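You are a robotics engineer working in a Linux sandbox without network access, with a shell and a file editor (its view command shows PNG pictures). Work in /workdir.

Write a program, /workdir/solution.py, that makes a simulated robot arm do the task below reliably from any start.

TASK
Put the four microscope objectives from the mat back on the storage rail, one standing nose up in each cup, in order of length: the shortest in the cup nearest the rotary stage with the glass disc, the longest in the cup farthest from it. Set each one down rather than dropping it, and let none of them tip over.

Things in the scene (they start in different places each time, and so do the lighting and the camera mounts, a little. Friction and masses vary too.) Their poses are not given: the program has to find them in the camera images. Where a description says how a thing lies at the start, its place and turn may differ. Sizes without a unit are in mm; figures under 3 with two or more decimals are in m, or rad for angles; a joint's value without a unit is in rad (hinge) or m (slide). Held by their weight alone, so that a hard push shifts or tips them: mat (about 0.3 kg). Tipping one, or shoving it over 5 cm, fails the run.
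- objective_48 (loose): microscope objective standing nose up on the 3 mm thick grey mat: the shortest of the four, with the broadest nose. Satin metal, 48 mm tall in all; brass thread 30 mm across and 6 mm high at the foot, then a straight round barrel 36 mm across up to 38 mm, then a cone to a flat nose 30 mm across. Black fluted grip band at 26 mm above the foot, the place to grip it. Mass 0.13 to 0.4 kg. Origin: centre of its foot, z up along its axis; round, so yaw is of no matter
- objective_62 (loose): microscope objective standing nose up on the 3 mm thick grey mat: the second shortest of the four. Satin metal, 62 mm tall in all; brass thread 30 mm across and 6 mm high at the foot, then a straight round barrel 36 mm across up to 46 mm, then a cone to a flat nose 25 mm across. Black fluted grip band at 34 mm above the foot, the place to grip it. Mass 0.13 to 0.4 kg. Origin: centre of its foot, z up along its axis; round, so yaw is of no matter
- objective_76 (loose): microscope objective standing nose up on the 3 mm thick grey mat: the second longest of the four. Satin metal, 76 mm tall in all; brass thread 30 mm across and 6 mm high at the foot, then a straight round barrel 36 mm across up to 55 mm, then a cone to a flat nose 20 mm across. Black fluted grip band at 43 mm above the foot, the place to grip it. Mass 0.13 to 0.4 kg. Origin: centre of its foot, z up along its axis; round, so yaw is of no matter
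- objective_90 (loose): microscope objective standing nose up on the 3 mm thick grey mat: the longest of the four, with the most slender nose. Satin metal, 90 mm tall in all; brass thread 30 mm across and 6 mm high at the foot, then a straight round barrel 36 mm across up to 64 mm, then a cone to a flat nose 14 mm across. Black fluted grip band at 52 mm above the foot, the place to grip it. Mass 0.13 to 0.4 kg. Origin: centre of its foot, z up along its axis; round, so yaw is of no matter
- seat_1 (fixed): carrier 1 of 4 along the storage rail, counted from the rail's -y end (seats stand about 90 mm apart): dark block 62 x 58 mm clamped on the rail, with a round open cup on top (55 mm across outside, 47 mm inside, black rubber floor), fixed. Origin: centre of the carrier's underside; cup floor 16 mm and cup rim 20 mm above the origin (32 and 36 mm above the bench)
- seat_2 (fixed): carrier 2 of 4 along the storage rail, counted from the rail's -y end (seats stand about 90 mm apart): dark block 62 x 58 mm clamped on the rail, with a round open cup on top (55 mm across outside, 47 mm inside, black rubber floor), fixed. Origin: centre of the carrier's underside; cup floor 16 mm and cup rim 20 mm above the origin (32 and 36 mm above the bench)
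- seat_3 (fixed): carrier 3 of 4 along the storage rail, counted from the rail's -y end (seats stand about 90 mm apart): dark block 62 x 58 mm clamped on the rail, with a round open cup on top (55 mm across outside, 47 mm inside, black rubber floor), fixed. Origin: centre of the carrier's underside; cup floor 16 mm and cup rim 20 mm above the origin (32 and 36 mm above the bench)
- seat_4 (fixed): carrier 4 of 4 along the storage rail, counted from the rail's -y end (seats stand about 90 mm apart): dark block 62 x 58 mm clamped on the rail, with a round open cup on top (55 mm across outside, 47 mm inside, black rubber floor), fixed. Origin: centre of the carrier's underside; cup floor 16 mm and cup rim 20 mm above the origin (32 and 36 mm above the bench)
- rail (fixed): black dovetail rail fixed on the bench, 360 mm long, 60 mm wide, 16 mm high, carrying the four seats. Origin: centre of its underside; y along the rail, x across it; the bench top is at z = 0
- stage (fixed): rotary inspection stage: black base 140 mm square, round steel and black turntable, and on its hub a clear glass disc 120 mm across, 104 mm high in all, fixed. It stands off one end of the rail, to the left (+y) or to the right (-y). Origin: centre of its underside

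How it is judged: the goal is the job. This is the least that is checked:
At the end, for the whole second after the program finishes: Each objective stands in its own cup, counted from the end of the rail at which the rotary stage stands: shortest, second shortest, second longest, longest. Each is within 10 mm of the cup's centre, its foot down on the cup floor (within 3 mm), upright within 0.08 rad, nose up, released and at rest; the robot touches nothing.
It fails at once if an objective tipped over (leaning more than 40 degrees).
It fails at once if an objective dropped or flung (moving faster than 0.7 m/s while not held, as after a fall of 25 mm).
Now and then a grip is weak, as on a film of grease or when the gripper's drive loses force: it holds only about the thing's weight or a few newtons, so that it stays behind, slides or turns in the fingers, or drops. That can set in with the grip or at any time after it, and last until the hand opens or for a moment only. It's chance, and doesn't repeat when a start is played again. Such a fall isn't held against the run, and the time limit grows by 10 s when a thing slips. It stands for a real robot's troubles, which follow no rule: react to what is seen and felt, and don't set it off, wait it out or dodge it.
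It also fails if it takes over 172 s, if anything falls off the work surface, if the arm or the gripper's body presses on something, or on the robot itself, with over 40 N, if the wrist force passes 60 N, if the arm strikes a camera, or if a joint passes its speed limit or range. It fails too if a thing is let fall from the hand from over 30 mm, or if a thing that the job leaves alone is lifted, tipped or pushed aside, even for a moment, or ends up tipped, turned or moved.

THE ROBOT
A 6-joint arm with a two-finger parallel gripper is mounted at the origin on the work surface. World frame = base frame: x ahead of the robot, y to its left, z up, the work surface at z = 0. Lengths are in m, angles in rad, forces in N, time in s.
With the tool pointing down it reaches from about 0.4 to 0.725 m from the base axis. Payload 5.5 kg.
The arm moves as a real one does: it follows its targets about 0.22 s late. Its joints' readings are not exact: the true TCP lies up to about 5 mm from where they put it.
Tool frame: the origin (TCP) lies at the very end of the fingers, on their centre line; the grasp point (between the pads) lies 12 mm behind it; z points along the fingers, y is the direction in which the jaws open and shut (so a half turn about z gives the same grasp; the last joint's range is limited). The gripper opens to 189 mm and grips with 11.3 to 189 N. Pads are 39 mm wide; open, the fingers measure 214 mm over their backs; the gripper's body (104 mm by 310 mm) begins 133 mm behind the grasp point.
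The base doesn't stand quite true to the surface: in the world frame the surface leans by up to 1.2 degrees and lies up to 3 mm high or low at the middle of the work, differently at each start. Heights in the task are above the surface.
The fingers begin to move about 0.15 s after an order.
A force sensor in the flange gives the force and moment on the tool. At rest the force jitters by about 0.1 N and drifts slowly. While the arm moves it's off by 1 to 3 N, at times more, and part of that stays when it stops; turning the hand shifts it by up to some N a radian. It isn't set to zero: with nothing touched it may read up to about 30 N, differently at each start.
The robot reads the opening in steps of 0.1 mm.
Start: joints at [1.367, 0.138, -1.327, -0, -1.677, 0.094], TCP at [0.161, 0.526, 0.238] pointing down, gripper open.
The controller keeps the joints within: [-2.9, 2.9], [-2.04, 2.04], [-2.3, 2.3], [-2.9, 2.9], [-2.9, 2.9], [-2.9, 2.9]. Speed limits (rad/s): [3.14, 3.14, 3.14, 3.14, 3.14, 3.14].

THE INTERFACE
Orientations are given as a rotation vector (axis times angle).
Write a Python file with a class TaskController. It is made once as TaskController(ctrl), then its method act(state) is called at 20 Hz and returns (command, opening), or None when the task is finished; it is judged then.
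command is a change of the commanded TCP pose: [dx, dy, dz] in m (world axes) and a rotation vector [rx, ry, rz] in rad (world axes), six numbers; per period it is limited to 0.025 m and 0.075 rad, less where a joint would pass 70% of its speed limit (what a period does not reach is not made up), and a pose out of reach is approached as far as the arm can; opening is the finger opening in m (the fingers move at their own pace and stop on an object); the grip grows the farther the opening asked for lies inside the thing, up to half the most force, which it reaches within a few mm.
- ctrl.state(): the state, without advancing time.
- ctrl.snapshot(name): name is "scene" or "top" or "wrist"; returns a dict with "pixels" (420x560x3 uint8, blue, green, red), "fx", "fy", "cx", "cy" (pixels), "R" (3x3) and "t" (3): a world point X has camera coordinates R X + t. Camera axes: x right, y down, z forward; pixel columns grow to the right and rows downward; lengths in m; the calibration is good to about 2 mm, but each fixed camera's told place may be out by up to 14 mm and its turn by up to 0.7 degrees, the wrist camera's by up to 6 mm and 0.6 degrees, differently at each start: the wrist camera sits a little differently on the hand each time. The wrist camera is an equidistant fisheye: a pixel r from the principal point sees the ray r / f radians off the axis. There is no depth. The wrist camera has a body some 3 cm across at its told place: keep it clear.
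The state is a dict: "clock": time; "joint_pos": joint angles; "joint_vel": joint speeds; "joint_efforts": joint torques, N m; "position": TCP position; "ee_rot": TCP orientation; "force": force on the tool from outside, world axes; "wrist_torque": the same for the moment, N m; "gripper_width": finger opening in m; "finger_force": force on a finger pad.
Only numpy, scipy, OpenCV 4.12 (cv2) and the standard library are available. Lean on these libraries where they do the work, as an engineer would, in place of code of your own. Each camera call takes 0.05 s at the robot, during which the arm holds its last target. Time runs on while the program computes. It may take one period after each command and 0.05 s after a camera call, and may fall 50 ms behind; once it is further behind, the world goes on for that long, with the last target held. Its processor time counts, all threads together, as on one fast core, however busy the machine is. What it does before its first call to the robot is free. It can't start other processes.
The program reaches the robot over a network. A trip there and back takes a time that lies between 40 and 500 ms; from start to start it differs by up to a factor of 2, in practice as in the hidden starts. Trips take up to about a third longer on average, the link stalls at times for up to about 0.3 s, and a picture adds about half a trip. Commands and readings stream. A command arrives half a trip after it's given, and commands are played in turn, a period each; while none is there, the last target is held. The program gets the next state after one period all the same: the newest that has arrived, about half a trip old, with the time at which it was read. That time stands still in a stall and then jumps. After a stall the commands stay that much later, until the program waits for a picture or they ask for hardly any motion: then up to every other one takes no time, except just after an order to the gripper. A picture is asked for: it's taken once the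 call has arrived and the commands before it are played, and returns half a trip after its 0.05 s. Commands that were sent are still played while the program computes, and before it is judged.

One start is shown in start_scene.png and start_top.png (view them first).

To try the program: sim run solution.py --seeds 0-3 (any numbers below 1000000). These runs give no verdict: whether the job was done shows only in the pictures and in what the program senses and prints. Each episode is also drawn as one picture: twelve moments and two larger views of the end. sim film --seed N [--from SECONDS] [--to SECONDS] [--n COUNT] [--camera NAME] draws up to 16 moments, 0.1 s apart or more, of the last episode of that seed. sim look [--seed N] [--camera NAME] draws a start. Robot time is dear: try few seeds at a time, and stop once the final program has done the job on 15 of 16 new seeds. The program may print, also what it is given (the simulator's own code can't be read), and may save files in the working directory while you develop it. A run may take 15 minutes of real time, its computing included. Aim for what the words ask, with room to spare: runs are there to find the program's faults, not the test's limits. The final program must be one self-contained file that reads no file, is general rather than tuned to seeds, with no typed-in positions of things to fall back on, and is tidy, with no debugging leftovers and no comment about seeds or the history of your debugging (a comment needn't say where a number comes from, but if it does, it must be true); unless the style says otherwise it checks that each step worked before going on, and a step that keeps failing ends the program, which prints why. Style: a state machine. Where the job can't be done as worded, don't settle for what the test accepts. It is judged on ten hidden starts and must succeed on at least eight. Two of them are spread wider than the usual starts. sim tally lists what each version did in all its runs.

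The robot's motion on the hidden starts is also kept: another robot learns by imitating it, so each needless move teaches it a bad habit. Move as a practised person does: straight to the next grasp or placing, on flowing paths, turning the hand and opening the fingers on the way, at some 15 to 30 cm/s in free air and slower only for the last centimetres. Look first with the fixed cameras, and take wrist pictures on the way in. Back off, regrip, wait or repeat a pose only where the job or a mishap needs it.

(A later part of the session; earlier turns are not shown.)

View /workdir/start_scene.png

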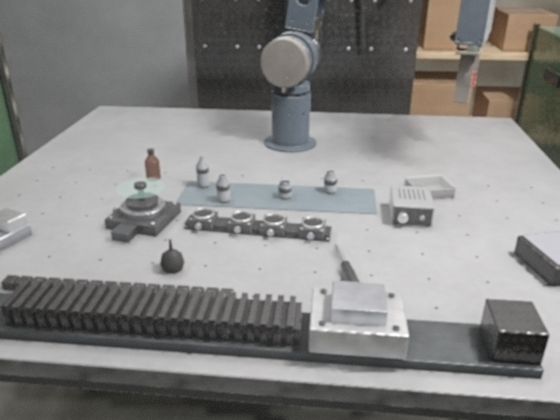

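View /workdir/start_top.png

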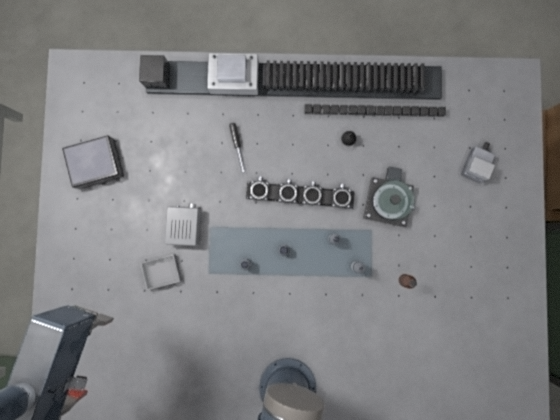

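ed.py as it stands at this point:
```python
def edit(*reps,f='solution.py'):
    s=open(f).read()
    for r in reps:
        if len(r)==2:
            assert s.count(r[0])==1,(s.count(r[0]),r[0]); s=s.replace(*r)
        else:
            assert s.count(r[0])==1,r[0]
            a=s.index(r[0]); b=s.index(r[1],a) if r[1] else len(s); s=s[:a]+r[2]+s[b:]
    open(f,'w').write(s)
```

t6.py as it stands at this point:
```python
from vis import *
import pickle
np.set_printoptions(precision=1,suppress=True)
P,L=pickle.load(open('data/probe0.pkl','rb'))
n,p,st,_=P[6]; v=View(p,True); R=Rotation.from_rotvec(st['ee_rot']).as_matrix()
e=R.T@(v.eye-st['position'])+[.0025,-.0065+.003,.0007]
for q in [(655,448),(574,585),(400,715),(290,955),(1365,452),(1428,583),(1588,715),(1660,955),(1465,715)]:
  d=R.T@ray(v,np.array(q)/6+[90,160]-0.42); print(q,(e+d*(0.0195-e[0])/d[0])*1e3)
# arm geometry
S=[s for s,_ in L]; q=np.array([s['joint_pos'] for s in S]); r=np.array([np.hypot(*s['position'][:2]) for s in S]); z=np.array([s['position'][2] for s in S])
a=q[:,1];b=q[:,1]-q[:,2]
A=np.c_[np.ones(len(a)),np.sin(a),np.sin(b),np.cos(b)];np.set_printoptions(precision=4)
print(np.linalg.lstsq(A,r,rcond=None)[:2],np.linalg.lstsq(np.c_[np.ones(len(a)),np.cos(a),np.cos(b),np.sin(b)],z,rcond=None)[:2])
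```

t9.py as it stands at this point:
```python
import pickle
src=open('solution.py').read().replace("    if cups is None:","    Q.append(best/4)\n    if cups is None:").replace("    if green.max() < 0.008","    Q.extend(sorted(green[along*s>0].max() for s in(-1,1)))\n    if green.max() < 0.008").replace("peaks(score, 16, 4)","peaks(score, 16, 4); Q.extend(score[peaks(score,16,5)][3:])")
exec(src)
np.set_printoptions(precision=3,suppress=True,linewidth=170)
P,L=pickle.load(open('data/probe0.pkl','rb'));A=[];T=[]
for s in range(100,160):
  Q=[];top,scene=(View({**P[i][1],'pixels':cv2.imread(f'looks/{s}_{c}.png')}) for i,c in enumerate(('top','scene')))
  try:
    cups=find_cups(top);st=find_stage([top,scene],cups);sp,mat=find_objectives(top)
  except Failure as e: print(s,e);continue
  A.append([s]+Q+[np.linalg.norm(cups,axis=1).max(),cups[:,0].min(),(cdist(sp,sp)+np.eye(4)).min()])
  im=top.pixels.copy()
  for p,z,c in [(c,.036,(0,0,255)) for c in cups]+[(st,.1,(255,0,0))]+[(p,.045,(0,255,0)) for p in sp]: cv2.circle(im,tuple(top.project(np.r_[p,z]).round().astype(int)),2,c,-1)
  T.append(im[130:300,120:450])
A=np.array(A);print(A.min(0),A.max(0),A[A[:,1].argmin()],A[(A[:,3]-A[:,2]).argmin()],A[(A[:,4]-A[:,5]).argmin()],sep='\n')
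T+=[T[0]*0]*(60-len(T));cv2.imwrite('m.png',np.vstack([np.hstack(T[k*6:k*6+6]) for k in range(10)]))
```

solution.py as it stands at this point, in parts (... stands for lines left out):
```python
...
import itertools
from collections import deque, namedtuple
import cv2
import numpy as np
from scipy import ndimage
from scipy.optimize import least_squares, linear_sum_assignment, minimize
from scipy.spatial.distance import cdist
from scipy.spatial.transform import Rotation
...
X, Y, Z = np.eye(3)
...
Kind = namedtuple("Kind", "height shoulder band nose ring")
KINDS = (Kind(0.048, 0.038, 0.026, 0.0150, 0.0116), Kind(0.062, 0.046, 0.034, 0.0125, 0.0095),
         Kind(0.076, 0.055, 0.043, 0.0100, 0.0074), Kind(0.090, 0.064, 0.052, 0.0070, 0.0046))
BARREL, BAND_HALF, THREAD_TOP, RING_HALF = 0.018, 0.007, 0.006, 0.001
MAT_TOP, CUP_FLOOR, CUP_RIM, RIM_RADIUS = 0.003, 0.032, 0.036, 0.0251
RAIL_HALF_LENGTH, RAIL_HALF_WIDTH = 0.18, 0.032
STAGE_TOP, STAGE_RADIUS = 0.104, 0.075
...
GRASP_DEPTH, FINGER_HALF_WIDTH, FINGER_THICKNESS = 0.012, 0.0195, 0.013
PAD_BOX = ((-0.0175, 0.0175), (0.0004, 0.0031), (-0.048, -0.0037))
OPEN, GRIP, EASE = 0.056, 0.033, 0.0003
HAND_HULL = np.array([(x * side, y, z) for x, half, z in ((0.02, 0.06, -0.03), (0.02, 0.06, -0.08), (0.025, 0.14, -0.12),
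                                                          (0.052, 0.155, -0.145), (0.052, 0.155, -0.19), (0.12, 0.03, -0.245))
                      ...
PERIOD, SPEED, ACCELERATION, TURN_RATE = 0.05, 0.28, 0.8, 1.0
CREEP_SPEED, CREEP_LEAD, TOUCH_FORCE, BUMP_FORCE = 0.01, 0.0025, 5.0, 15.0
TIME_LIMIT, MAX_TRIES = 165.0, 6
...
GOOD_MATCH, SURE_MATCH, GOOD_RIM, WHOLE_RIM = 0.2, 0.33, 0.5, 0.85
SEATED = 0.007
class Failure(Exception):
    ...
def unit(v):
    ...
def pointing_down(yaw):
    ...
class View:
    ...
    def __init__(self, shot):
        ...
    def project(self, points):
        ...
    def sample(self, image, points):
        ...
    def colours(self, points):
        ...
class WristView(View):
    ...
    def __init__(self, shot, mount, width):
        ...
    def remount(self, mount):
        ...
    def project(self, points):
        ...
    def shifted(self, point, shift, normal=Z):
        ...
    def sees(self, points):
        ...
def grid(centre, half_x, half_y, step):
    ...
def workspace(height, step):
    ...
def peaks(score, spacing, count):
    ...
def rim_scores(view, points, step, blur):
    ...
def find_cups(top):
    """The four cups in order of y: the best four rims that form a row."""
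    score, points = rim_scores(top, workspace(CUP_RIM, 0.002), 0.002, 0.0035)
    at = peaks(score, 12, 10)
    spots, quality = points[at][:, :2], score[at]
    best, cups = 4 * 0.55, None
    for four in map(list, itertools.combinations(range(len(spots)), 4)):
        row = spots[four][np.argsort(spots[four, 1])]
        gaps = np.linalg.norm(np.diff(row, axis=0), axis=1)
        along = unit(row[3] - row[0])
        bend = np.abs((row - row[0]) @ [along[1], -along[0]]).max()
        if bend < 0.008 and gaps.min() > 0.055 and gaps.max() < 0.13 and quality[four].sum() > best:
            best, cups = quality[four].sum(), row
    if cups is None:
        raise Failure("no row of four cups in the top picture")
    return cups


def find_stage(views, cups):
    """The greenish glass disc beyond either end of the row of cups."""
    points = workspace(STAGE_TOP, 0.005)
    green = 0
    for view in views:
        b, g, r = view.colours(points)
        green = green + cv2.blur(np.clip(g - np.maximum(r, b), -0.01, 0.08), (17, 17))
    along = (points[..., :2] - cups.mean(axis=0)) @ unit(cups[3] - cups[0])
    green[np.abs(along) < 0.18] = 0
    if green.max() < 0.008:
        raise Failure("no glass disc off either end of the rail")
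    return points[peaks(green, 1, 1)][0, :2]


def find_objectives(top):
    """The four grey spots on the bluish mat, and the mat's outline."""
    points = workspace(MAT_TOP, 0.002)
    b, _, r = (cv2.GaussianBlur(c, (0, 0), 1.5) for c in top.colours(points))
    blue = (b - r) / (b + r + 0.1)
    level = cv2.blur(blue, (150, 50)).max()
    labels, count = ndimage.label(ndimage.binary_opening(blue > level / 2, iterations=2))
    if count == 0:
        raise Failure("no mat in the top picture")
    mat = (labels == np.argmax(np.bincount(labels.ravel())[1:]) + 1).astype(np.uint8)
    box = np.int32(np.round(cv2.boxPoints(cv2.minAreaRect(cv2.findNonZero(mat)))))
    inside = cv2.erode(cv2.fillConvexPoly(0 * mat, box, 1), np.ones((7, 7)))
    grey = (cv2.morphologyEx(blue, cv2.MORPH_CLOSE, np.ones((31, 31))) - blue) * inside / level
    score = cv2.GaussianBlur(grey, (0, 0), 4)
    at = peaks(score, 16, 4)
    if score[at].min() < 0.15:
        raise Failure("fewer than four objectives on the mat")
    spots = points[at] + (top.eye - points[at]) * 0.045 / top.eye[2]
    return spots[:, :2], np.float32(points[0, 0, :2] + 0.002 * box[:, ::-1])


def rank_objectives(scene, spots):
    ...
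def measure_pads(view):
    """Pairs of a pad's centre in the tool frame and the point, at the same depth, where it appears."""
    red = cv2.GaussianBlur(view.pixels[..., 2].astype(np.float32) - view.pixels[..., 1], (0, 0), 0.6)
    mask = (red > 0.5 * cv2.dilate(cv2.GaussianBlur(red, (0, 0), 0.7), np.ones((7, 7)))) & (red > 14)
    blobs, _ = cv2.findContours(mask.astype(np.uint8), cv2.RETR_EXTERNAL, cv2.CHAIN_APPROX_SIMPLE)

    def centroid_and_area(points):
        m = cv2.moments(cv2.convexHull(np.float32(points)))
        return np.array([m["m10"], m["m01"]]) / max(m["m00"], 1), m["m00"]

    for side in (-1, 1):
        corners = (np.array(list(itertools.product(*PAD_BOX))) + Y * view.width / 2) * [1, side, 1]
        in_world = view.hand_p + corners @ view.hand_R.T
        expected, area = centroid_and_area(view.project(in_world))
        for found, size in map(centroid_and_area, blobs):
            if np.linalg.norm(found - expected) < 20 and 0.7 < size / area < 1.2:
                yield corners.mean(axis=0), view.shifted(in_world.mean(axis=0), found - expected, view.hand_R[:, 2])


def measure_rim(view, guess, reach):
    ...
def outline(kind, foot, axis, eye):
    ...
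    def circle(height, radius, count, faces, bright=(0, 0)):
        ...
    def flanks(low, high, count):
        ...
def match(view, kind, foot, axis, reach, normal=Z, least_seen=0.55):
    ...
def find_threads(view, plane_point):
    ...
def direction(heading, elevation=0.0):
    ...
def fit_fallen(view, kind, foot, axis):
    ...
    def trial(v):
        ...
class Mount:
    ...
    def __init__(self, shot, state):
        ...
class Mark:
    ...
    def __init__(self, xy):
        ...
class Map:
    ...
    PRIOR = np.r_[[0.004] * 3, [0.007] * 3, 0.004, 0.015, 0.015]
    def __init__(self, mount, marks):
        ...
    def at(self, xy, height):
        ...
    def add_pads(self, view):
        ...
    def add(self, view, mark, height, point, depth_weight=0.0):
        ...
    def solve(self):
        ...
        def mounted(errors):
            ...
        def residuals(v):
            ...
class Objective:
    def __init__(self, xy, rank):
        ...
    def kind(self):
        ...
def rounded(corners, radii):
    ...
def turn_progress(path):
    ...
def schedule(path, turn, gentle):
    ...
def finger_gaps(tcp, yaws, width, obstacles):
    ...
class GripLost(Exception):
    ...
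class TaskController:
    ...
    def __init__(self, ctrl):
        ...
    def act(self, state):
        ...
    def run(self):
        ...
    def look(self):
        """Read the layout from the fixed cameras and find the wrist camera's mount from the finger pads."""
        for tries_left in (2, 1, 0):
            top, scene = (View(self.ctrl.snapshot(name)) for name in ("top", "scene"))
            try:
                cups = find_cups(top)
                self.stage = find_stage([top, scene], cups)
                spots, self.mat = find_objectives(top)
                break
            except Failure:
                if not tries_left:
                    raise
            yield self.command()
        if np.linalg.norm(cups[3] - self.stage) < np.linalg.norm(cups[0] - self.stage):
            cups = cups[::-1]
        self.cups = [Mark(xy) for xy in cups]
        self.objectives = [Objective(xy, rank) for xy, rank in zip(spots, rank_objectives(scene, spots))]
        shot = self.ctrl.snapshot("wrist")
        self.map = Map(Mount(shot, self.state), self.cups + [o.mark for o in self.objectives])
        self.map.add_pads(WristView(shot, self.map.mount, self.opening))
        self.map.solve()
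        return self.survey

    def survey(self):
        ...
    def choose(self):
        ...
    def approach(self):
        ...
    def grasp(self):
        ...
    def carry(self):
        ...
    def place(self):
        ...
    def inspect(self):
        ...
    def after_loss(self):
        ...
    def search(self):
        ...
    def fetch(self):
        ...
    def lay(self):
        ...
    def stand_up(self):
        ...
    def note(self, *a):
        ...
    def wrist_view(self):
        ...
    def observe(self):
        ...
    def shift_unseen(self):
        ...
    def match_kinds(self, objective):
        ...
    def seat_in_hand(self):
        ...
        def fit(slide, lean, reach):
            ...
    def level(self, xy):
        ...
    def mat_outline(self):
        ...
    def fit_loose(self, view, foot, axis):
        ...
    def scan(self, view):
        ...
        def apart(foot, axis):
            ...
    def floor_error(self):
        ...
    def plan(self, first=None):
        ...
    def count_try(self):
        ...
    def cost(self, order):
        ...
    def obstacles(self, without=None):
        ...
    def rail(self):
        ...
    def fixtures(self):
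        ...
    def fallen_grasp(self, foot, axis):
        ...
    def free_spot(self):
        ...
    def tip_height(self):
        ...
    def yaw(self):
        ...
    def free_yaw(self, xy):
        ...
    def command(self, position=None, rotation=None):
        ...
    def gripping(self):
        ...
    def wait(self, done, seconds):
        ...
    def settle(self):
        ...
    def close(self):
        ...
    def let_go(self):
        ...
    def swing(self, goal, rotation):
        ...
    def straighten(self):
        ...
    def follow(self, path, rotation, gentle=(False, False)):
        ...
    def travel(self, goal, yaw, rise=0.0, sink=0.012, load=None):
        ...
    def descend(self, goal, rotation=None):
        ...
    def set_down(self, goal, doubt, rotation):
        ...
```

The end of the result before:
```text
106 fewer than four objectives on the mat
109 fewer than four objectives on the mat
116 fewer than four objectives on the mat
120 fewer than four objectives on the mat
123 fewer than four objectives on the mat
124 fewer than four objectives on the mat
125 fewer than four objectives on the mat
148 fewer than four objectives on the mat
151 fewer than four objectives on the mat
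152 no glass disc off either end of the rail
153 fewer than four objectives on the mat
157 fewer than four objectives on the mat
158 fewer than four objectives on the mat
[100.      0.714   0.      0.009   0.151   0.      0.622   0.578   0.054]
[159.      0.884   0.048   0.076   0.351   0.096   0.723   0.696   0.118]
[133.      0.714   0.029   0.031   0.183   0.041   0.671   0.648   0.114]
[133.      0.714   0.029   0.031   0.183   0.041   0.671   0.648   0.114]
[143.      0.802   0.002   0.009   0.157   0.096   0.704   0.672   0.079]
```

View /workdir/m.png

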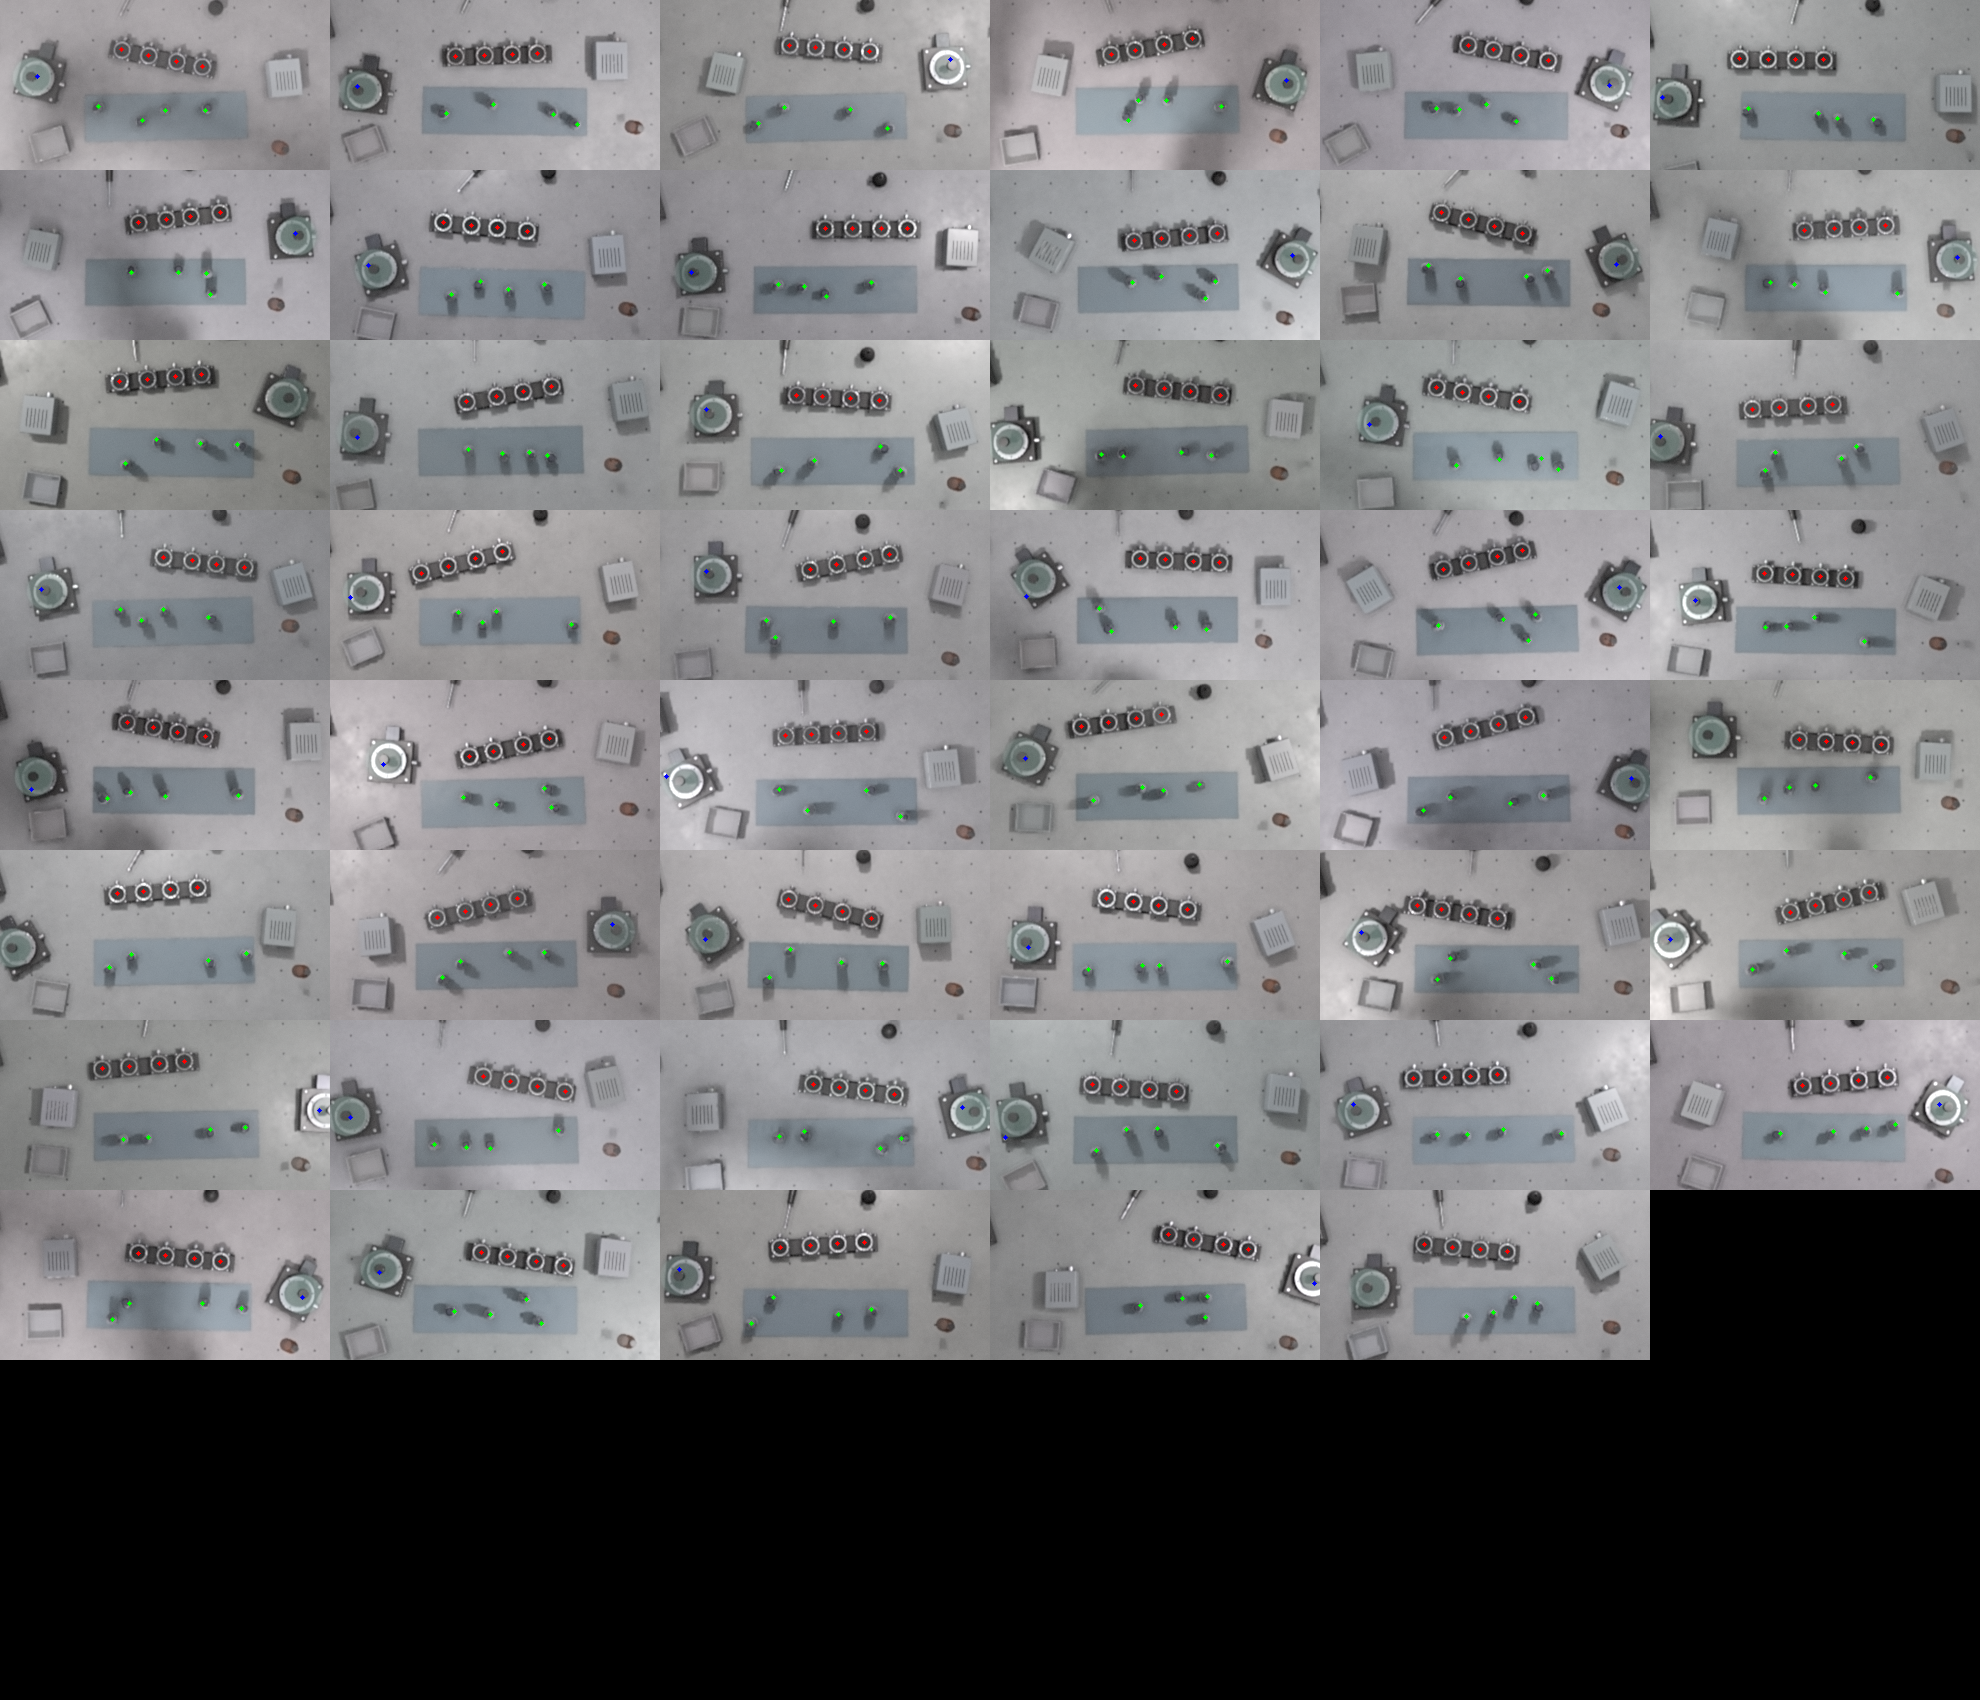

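```bash
cd /workdir; cat > t10.py <<'E'
import pickle
exec(open('solution.py').read().replace("    at = peaks(score, 16, 4)","    at = peaks(score, 16, 4); Q.extend([blue/level,score,level,score[peaks(score,16,5)]])").replace("< 0.15:\n        raise","< 0:\n        raise"))
np.set_printoptions(precision=3,suppress=True,linewidth=170)
P,L=pickle.load(open('data/probe0.pkl','rb'));T=[]
for s in (106,109,116,120,123,124,125,148,151,153,143,152,133):
  Q=[];top,scene=(View({**P[i][1],'pixels':cv2.imread(f'looks/{s}_{c}.png')}) for i,c in enumerate(('top','scene')))
  find_objectives(top);print(s,Q[2],Q[3])
  c=lambda a:a[20:150,150:510][::-1,::-1]
  g=lambda a:cv2.cvtColor(np.clip(a,0,255).astype(np.uint8),cv2.COLOR_GRAY2BGR)
  T.append(np.hstack([c(top.sample(top.pixels,workspace(.003,.002))),g(c(Q[0])*150+50),g(c(Q[1])*600),scene.pixels[130:260]]))
cv2.imwrite('m.png',np.vstack(T))
E
python3 t10.py
```

View /workdir/m.png

```text
106 0.05464317 [0.482 0.219 0.213 0.146 0.08 ]
109 0.05864638 [0.387 0.32  0.158 0.146 0.068]
116 0.055238314 [0.29  0.268 0.183 0.147 0.   ]
120 0.06709111 [0.378 0.249 0.18  0.14  0.04 ]
123 0.04567487 [0.444 0.402 0.349 0.141 0.   ]
124 0.04568733 [0.547 0.432 0.308 0.108 0.   ]
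125 0.05236514 [0.512 0.408 0.181 0.137 0.077]
148 0.066328235 [0.419 0.368 0.367 0.149 0.017]
151 0.049564827 [0.41  0.319 0.155 0.137 0.012]
153 0.047586452 [0.356 0.338 0.127 0.118 0.026]
143 0.053874448 [0.551 0.379 0.232 0.157 0.096]
152 0.05984836 [0.494 0.272 0.225 0.188 0.039]
133 0.056189183 [0.399 0.398 0.23  0.183 0.041]
```

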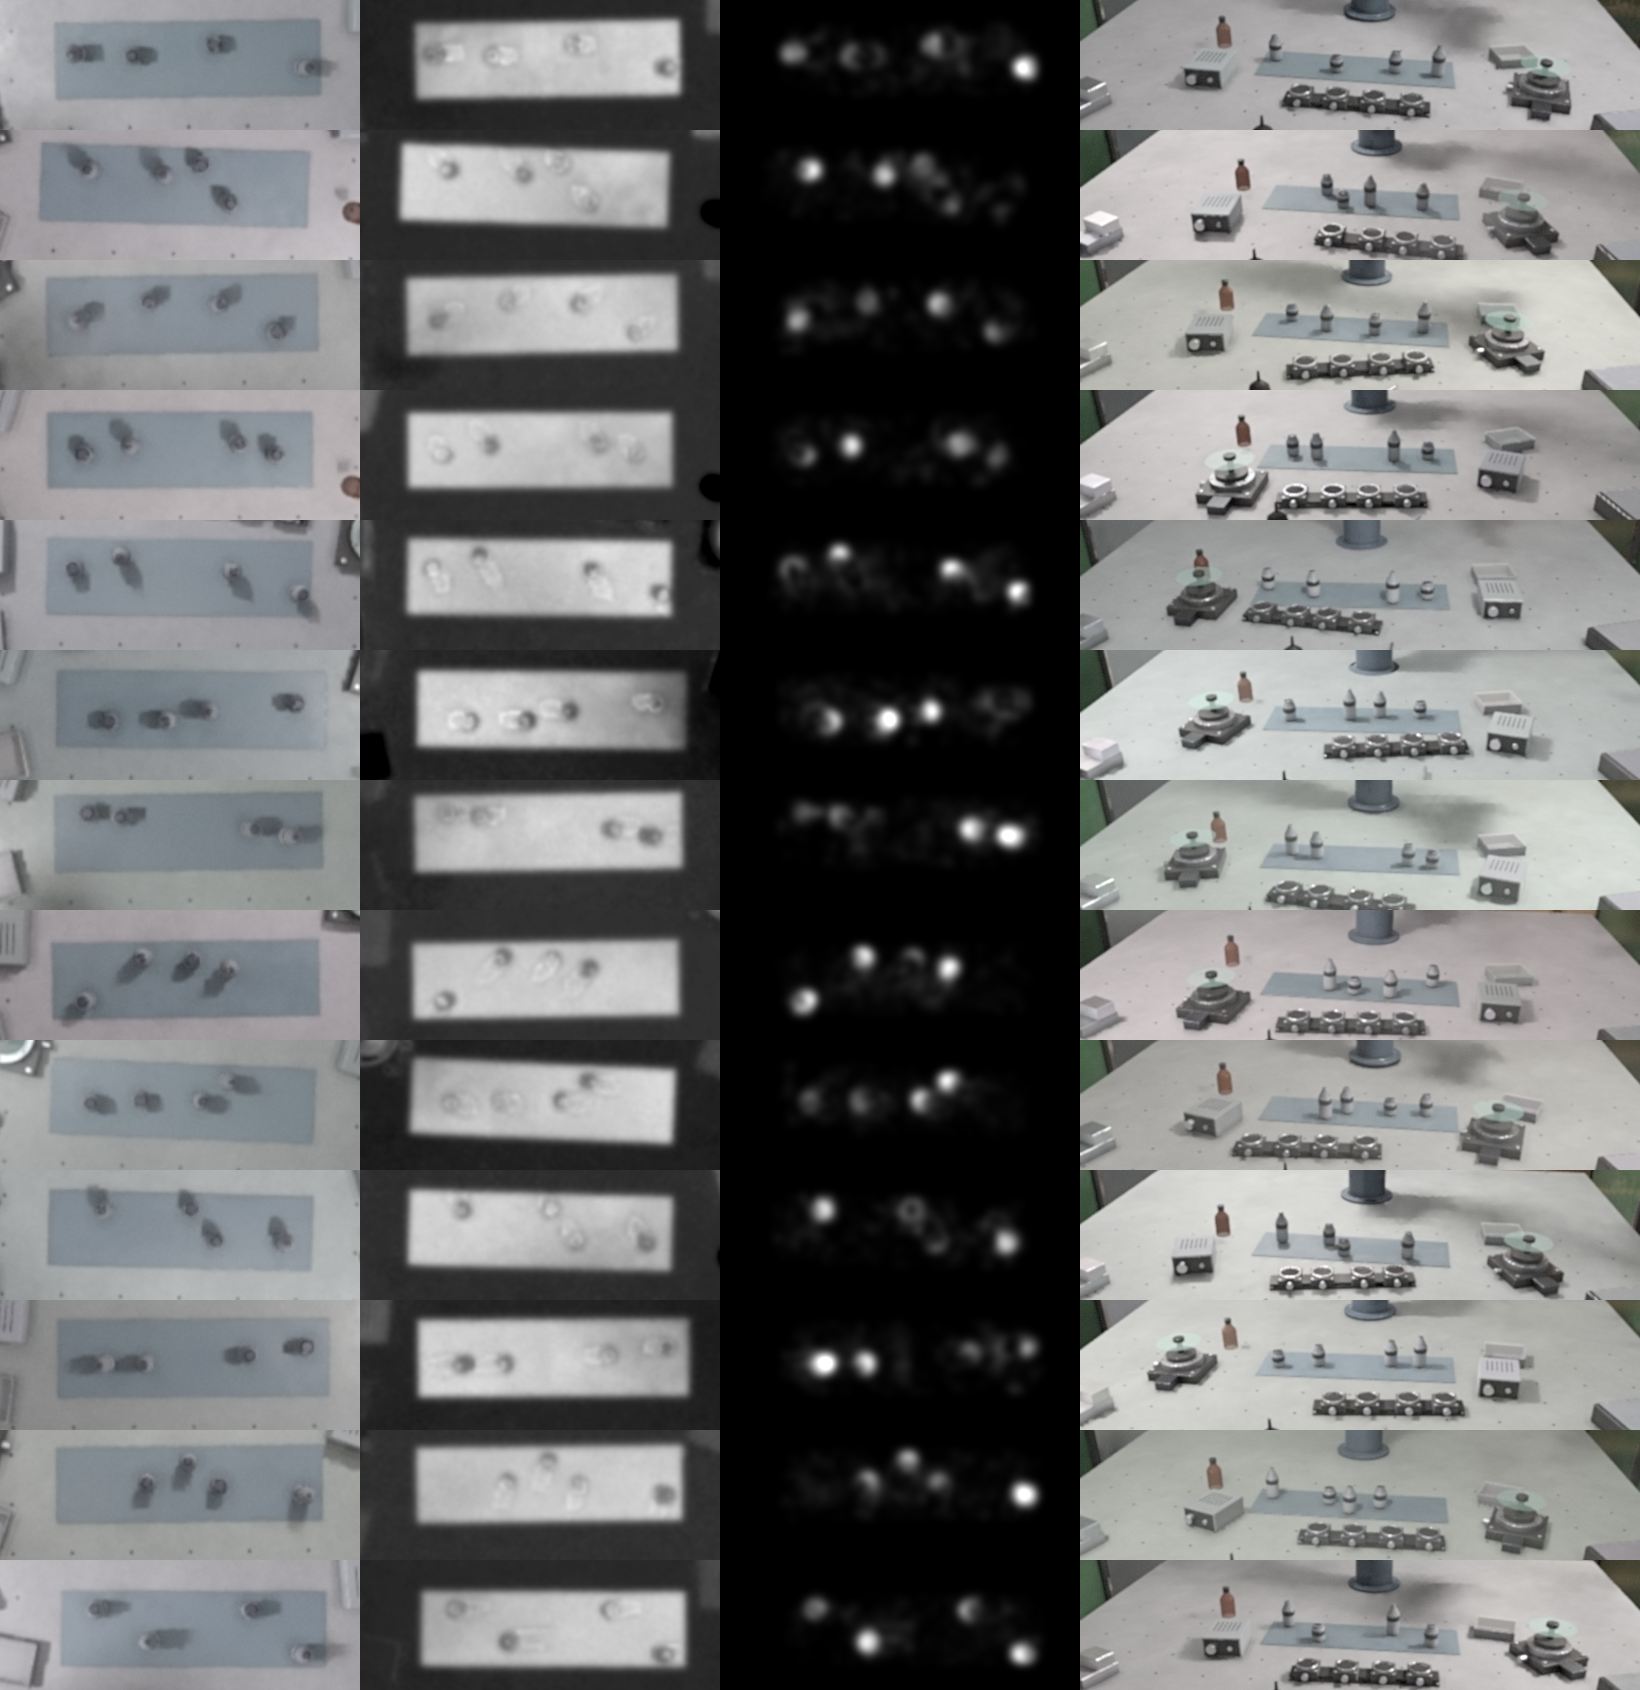

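```bash
cd /workdir; python3 - <<'E'
from ed import edit
edit(
("def find_stage(","def find_objectives",'''def find_stage(top, scene, cups):
    """The stage beyond either end of the row of cups: pale green glass over a large body that stands out from the bench."""
    points = workspace(STAGE_TOP, 0.005)
    green = 0
    for view in (top, scene):
        b, g, r = view.colours(points)
        green = green + cv2.blur(np.clip(g - np.maximum(r, b), 0, 0.08) * (g > 0.55), (21, 21))
    shade = top.sample(top.shade, points)
    body = cv2.blur(np.minimum(np.abs(shade - cv2.blur(shade, (5, 5))), 0.1), (25, 25))
    along = (points[..., :2] - cups.mean(axis=0)) @ unit(cups[3] - cups[0])
    score = green * body * (np.abs(along) > RAIL_HALF_LENGTH + 0.03)
    weaker, stronger = sorted(score[along * end > 0].max() for end in (-1, 1))
    if stronger <= 1.5 * weaker:
        raise Failure("cannot tell at which end of the rail the stage stands")
    return points[peaks(score, 1, 1)][0, :2]


'''),
("find_stage([top, scene], cups)","find_stage(top, scene, cups)"),
("    b, _, r = (cv2","    b, g, r = (cv2"),
("    grey = (cv2.morphologyEx(blue","    score = cv2.Gauss",'''    teal = (g - r) / (g + r + 0.1)
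    grey = (cv2.morphologyEx(teal, cv2.MORPH_CLOSE, np.ones((31, 31))) - teal) * inside / level
'''))
E
cat > t9.py <<'E'
import pickle,sys
src=open('solution.py').read().replace("    if cups is None:","    Q.append(best/4)\n    if cups is None:").replace("    if stronger <=","    Q.extend([stronger*1e3,weaker/stronger])\n    if stronger <=").replace("peaks(score, 16, 4)","peaks(score, 16, 4); z=score[peaks(score,16,5)];Q.extend([z[3],z[4],z[4]/z[3]])")
for a,b in zip(sys.argv[1::2],sys.argv[2::2]): assert a in src; src=src.replace(a,b)
exec(src)
np.set_printoptions(precision=3,suppress=True,linewidth=170)
P,L=pickle.load(open('data/probe0.pkl','rb'));A=[];T=[]
V=[(s,*(View({**P[i][1],'pixels':cv2.imread(f'looks/{s}_{c}.png')}) for i,c in enumerate(('top','scene')))) for s in range(100,160)]
import glob
for i,f in enumerate(sorted(glob.glob('data/*.pkl'))):
  P,L=pickle.load(open(f,'rb')); V.append((i,View(P[0][1]),View(P[1][1])))
for s,top,scene in V:
  Q=[]
  try:
    cups=find_cups(top);st=find_stage(top,scene,cups);sp,mat=find_objectives(top)
  except Failure as e: print(s,e,Q);continue
  A.append([s]+Q+[(cdist(sp,sp)+np.eye(4)).min(),st[0],abs(st[1])])
  im=top.pixels.copy()
  for p,z,c in [(c,.036,(0,0,255)) for c in cups]+[(st,.1,(255,0,0))]+[(p,.045,(0,255,0)) for p in sp]: cv2.circle(im,tuple(top.project(np.r_[p,z]).round().astype(int)),2,c,-1)
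  T.append(im[130:300,120:450])
A=np.array(A);print(A.min(0),A.max(0),A[A[:,3].argsort()[-3:]],A[A[:,6].argsort()[-3:]],sep='\n')
T+=[T[0]*0]*(60-len(T));cv2.imwrite('m.png',np.vstack([np.hstack(T[k*6:k*6+6]) for k in range(10)]))
E
python3 t9.py "teal = (g - r)" "teal = (g - 0.7*r - 0.3*b)"; python3 t9.py
```

View /workdir/m.png

```text
157 fewer than four objectives on the mat [np.float32(0.85463214), np.float32(2.6511457), np.float32(0.2660904), np.float32(0.088475615), np.float32(0.024326272), np.float32(0.2749489)]
[0.    0.714 0.424 0.003 0.161 0.    0.    0.06  0.48  0.28 ]
[159.      0.892   4.545   0.426   0.428   0.06    0.296   0.126   0.65    0.49 ]
[[148.      0.852   2.889   0.337   0.264   0.019   0.071   0.074   0.605   0.35 ]
 [110.      0.842   2.676   0.347   0.261   0.03    0.117   0.076   0.5     0.4  ]
 [104.      0.881   4.344   0.426   0.311   0.029   0.092   0.074   0.545   0.375]]
[[125.      0.805   0.585   0.261   0.204   0.037   0.181   0.06    0.6     0.395]
 [  2.      0.825   1.508   0.137   0.161   0.031   0.192   0.076   0.535   0.49 ]
 [124.      0.851   1.538   0.026   0.205   0.06    0.296   0.085   0.555   0.36 ]]
157 fewer than four objectives on the mat [np.float32(0.85463214), np.float32(2.6511457), np.float32(0.2660904), np.float32(0.1103546), np.float32(0.026592085), np.float32(0.24096942)]
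[0.    0.714 0.424 0.003 0.22  0.    0.    0.062 0.48  0.28 ]
[159.      0.892   4.545   0.426   0.436   0.087   0.394   0.124   0.65    0.49 ]
[[148.      0.852   2.889   0.337   0.287   0.02    0.069   0.072   0.605   0.35 ]
 [110.      0.842   2.676   0.347   0.332   0.05    0.15    0.076   0.5     0.4  ]
 [104.      0.881   4.344   0.426   0.385   0.      0.      0.074   0.545   0.375]]
[[147.      0.839   2.101   0.049   0.326   0.062   0.189   0.1     0.55    0.4  ]
 [125.      0.805   0.585   0.261   0.225   0.06    0.268   0.062   0.6     0.395]
 [124.      0.851   1.538   0.026   0.22    0.087   0.394   0.085   0.555   0.36 ]]
```

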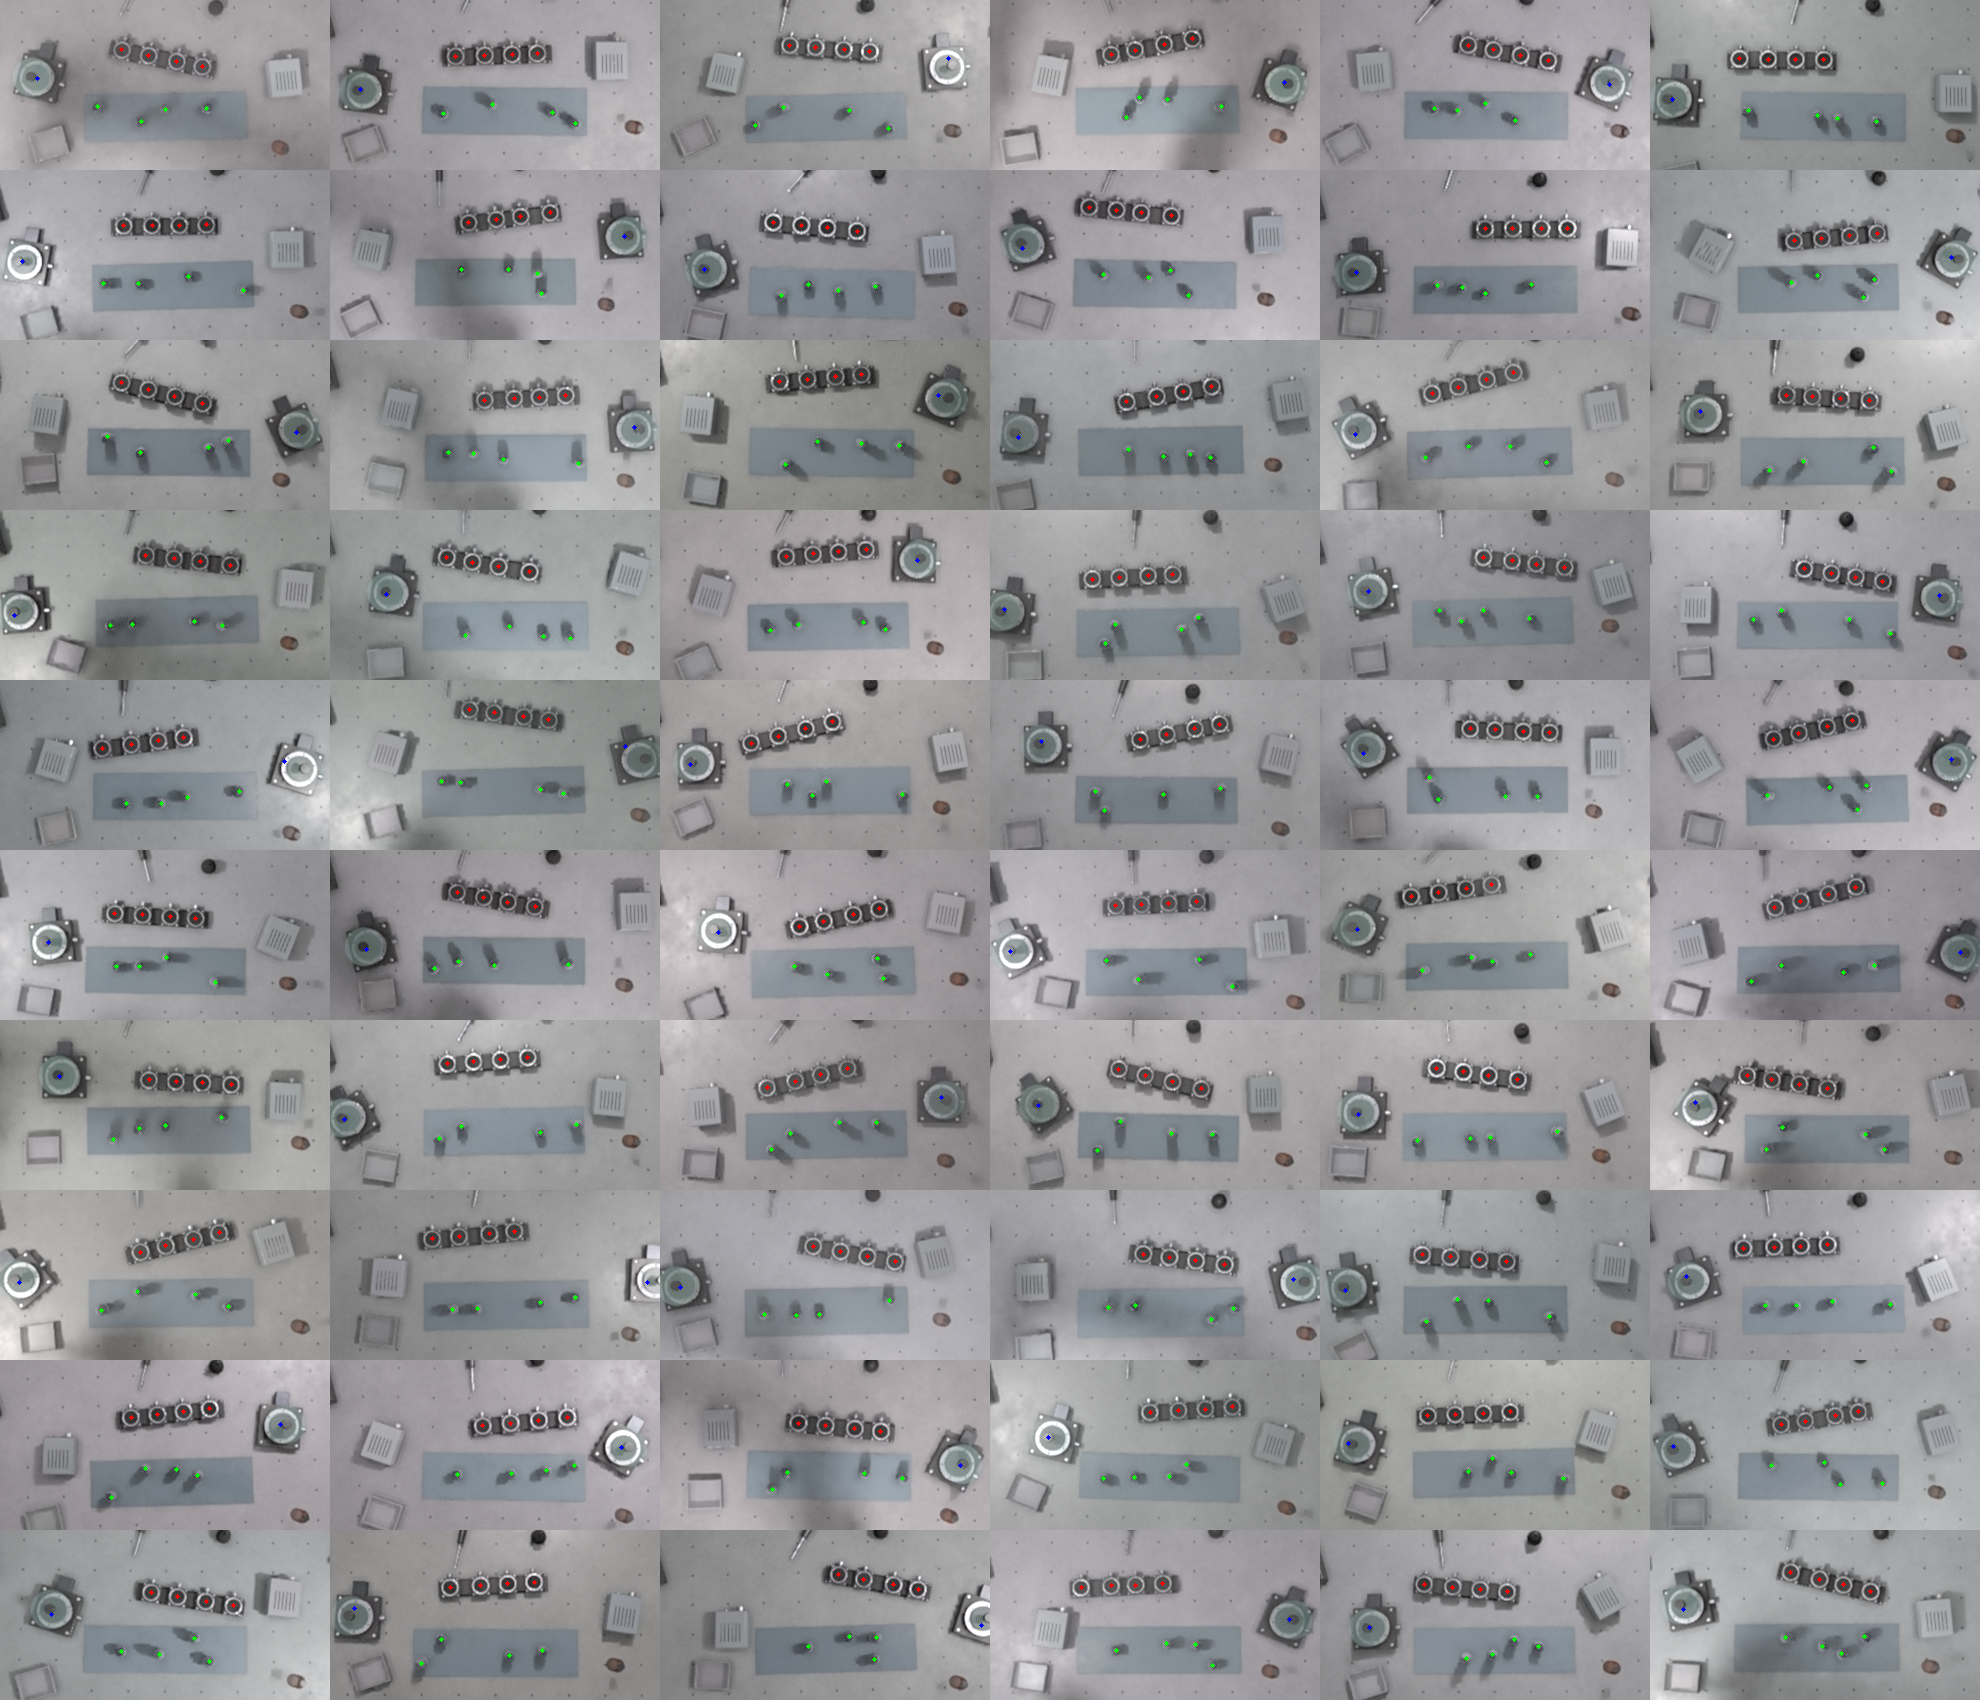

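```bash
cd /workdir; python3 - <<'E'
from ed import edit
edit(("np.clip(g - np.maximum(r, b), 0, 0.08)","np.clip(g - np.maximum(r, b) - 0.015, 0, 0.06)"),
("blue > level / 2","blue > 0.4 * level"),
("    teal = (g - r)","    score = cv2.Gauss",'''    teal = (g - r) / (g + r + 0.1)
    typical = np.median(teal[inside > 0])
    teal = np.where(inside, teal, typical)
    grey = (cv2.morphologyEx(teal, cv2.MORPH_CLOSE, np.ones((31, 31))) - teal) * inside / typical
'''),
("np.ones((7, 7)))\n    teal","np.ones((9, 9)))\n    teal"))
E
python3 t9.py; python3 -c "
import cv2,numpy as np
cv2.imwrite('m.png',np.hstack([cv2.resize(cv2.imread(f'looks/{s}_top.png')[130:320,120:450],None,fx=2.5,fy=2.5) for s in (157,124)]))"
```

View /workdir/m.png

```text
[0.    0.714 0.003 0.    0.355 0.055 0.09  0.06  0.475 0.28 ]
[159.      0.892   2.716   0.311   0.858   0.223   0.513   0.124   0.71    0.65 ]
[[105.      0.843   0.855   0.249   0.606   0.101   0.166   0.063   0.51    0.445]
 [104.      0.881   2.547   0.258   0.522   0.188   0.361   0.074   0.545   0.375]
 [136.      0.853   0.251   0.311   0.565   0.099   0.175   0.083   0.645   0.33 ]]
[[104.      0.881   2.547   0.258   0.522   0.188   0.361   0.074   0.545   0.375]
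 [110.      0.842   1.339   0.237   0.49    0.193   0.395   0.076   0.5     0.4  ]
 [151.      0.817   0.213   0.034   0.435   0.223   0.513   0.065   0.575   0.345]]
```

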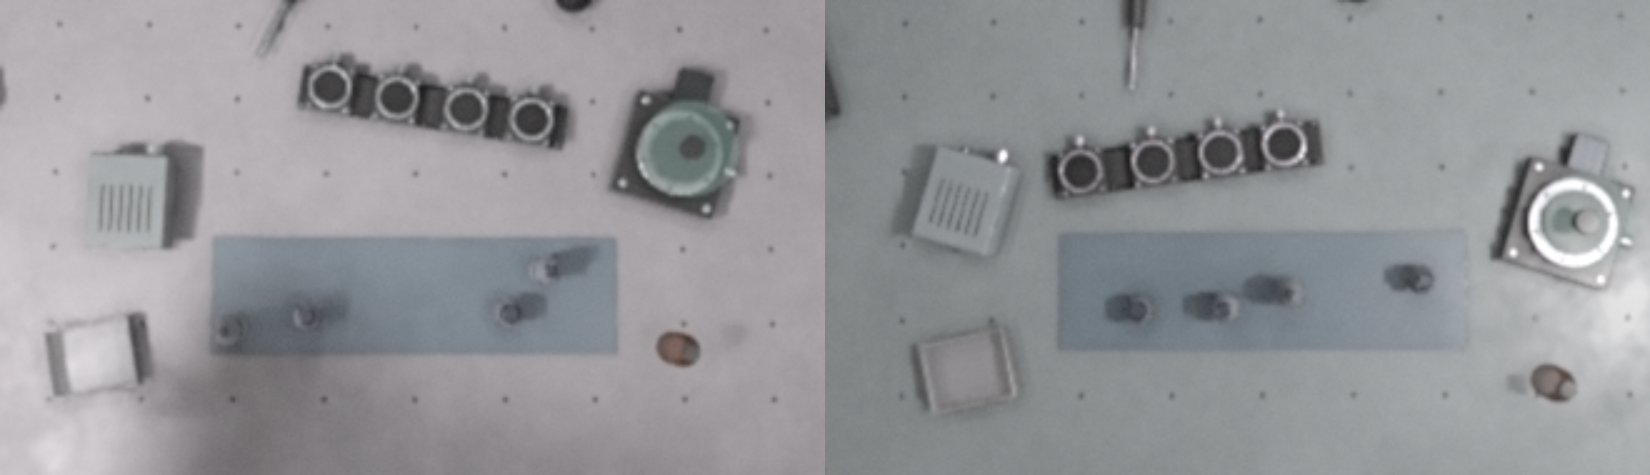

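```bash
cd /workdir; cat > t11.py <<'E'
import pickle,glob
exec(open('solution.py').read().replace(" - 0.015, 0, 0.06)",", 0, 0.08)"))
np.set_printoptions(precision=2,suppress=True,linewidth=170)
P,L=pickle.load(open('data/probe0.pkl','rb'))
V=[(s,*(View({**P[i][1],'pixels':cv2.imread(f'looks/{s}_{c}.png')}) for i,c in enumerate(('top','scene')))) for s in range(100,160)]
for i,f in enumerate(sorted(glob.glob('data/*.pkl'))):
  P,L=pickle.load(open(f,'rb')); V.append((i,View(P[0][1]),View(P[1][1])))
R={}
for s,top,scene in V:
  cups=find_cups(top);st=find_stage(top,scene,cups);pts=workspace(STAGE_TOP,.005)
  along=(pts[...,:2]-cups.mean(0))@unit(cups[3]-cups[0]);side=np.sign((st-cups.mean(0))@(cups[3]-cups[0]))
  g1=g2=g3=0
  for v in(top,scene):
    b,g,r=v.colours(pts);g1=g1+cv2.blur(np.clip(g-np.maximum(r,b),0,.08)*(g>.55),(21,21));g2=g2+cv2.blur(np.clip(g-r,0,.15)*(g>.5)*(b-g<.5*(g-r)),(21,21))
  sh=top.sample(top.shade,pts);body=cv2.blur(np.minimum(np.abs(sh-cv2.blur(sh,(5,5))),.1),(25,25))
  gy,gx=np.gradient(sh);n=gx*gx+gy*gy+.04**2;c2=(gx*gx-gy*gy)/n;s2=2*gx*gy/n
  o=grid(np.zeros(3),.065,.065,.005);rr=np.linalg.norm(o,axis=2)+1e-9;w=((rr>.01)&(rr<.062));w=w/w.sum();dy,dx=o[...,0]/rr,o[...,1]/rr
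  rnd=np.maximum(cv2.filter2D(c2,-1,np.float32(w*(dx*dx-dy*dy)))+cv2.filter2D(s2,-1,np.float32(w*2*dx*dy)),0)
  for k,f in dict(g1b=g1*body,g2b=g2*body,body=body,rnd=rnd,rndg1=rnd*g1,rndg2=rnd*g2,rndb=rnd*body,all=rnd*body*(g2+.01)).items():
    f=f*(np.abs(along)>.21);a,b=f[along*side>0].max(),f[along*side<0].max();R.setdefault(k,[]).append((b/a,a,np.linalg.norm(pts[peaks(f,1,1)][0,:2]-st)))
for k,v in R.items(): v=np.array(v);print(k,np.sort(v[:,0])[-5:],v[:,1].min()/np.median(v[:,1]),np.sort(v[:,2])[-3:])
E
python3 t11.py
```

```text
g1b [0.26 0.27 0.34 0.35 0.43] 0.21102911822922477 [0. 0. 0.]
g2b [0.3  0.31 0.34 0.38 0.45] 0.46305610074002423 [0.01 0.02 0.06]
body [0.9  0.91 0.91 0.92 0.98] 0.8049647838496325 [0.06 0.06 0.06]
rnd [0.67 0.69 0.72 0.8  0.85] 0.7596656628653539 [0.03 0.05 0.06]
rndg1 [0.14 0.14 0.19 0.25 0.27] 0.1815225348928538 [0.03 0.04 0.06]
rndg2 [0.23 0.24 0.25 0.25 0.35] 0.3597952954447563 [0.03 0.04 0.06]
rndb [0.55 0.57 0.58 0.67 0.79] 0.6272443150032766 [0.03 0.05 0.06]
all [0.13 0.13 0.16 0.18 0.24] 0.47966393823890363 [0.03 0.04 0.06]
```

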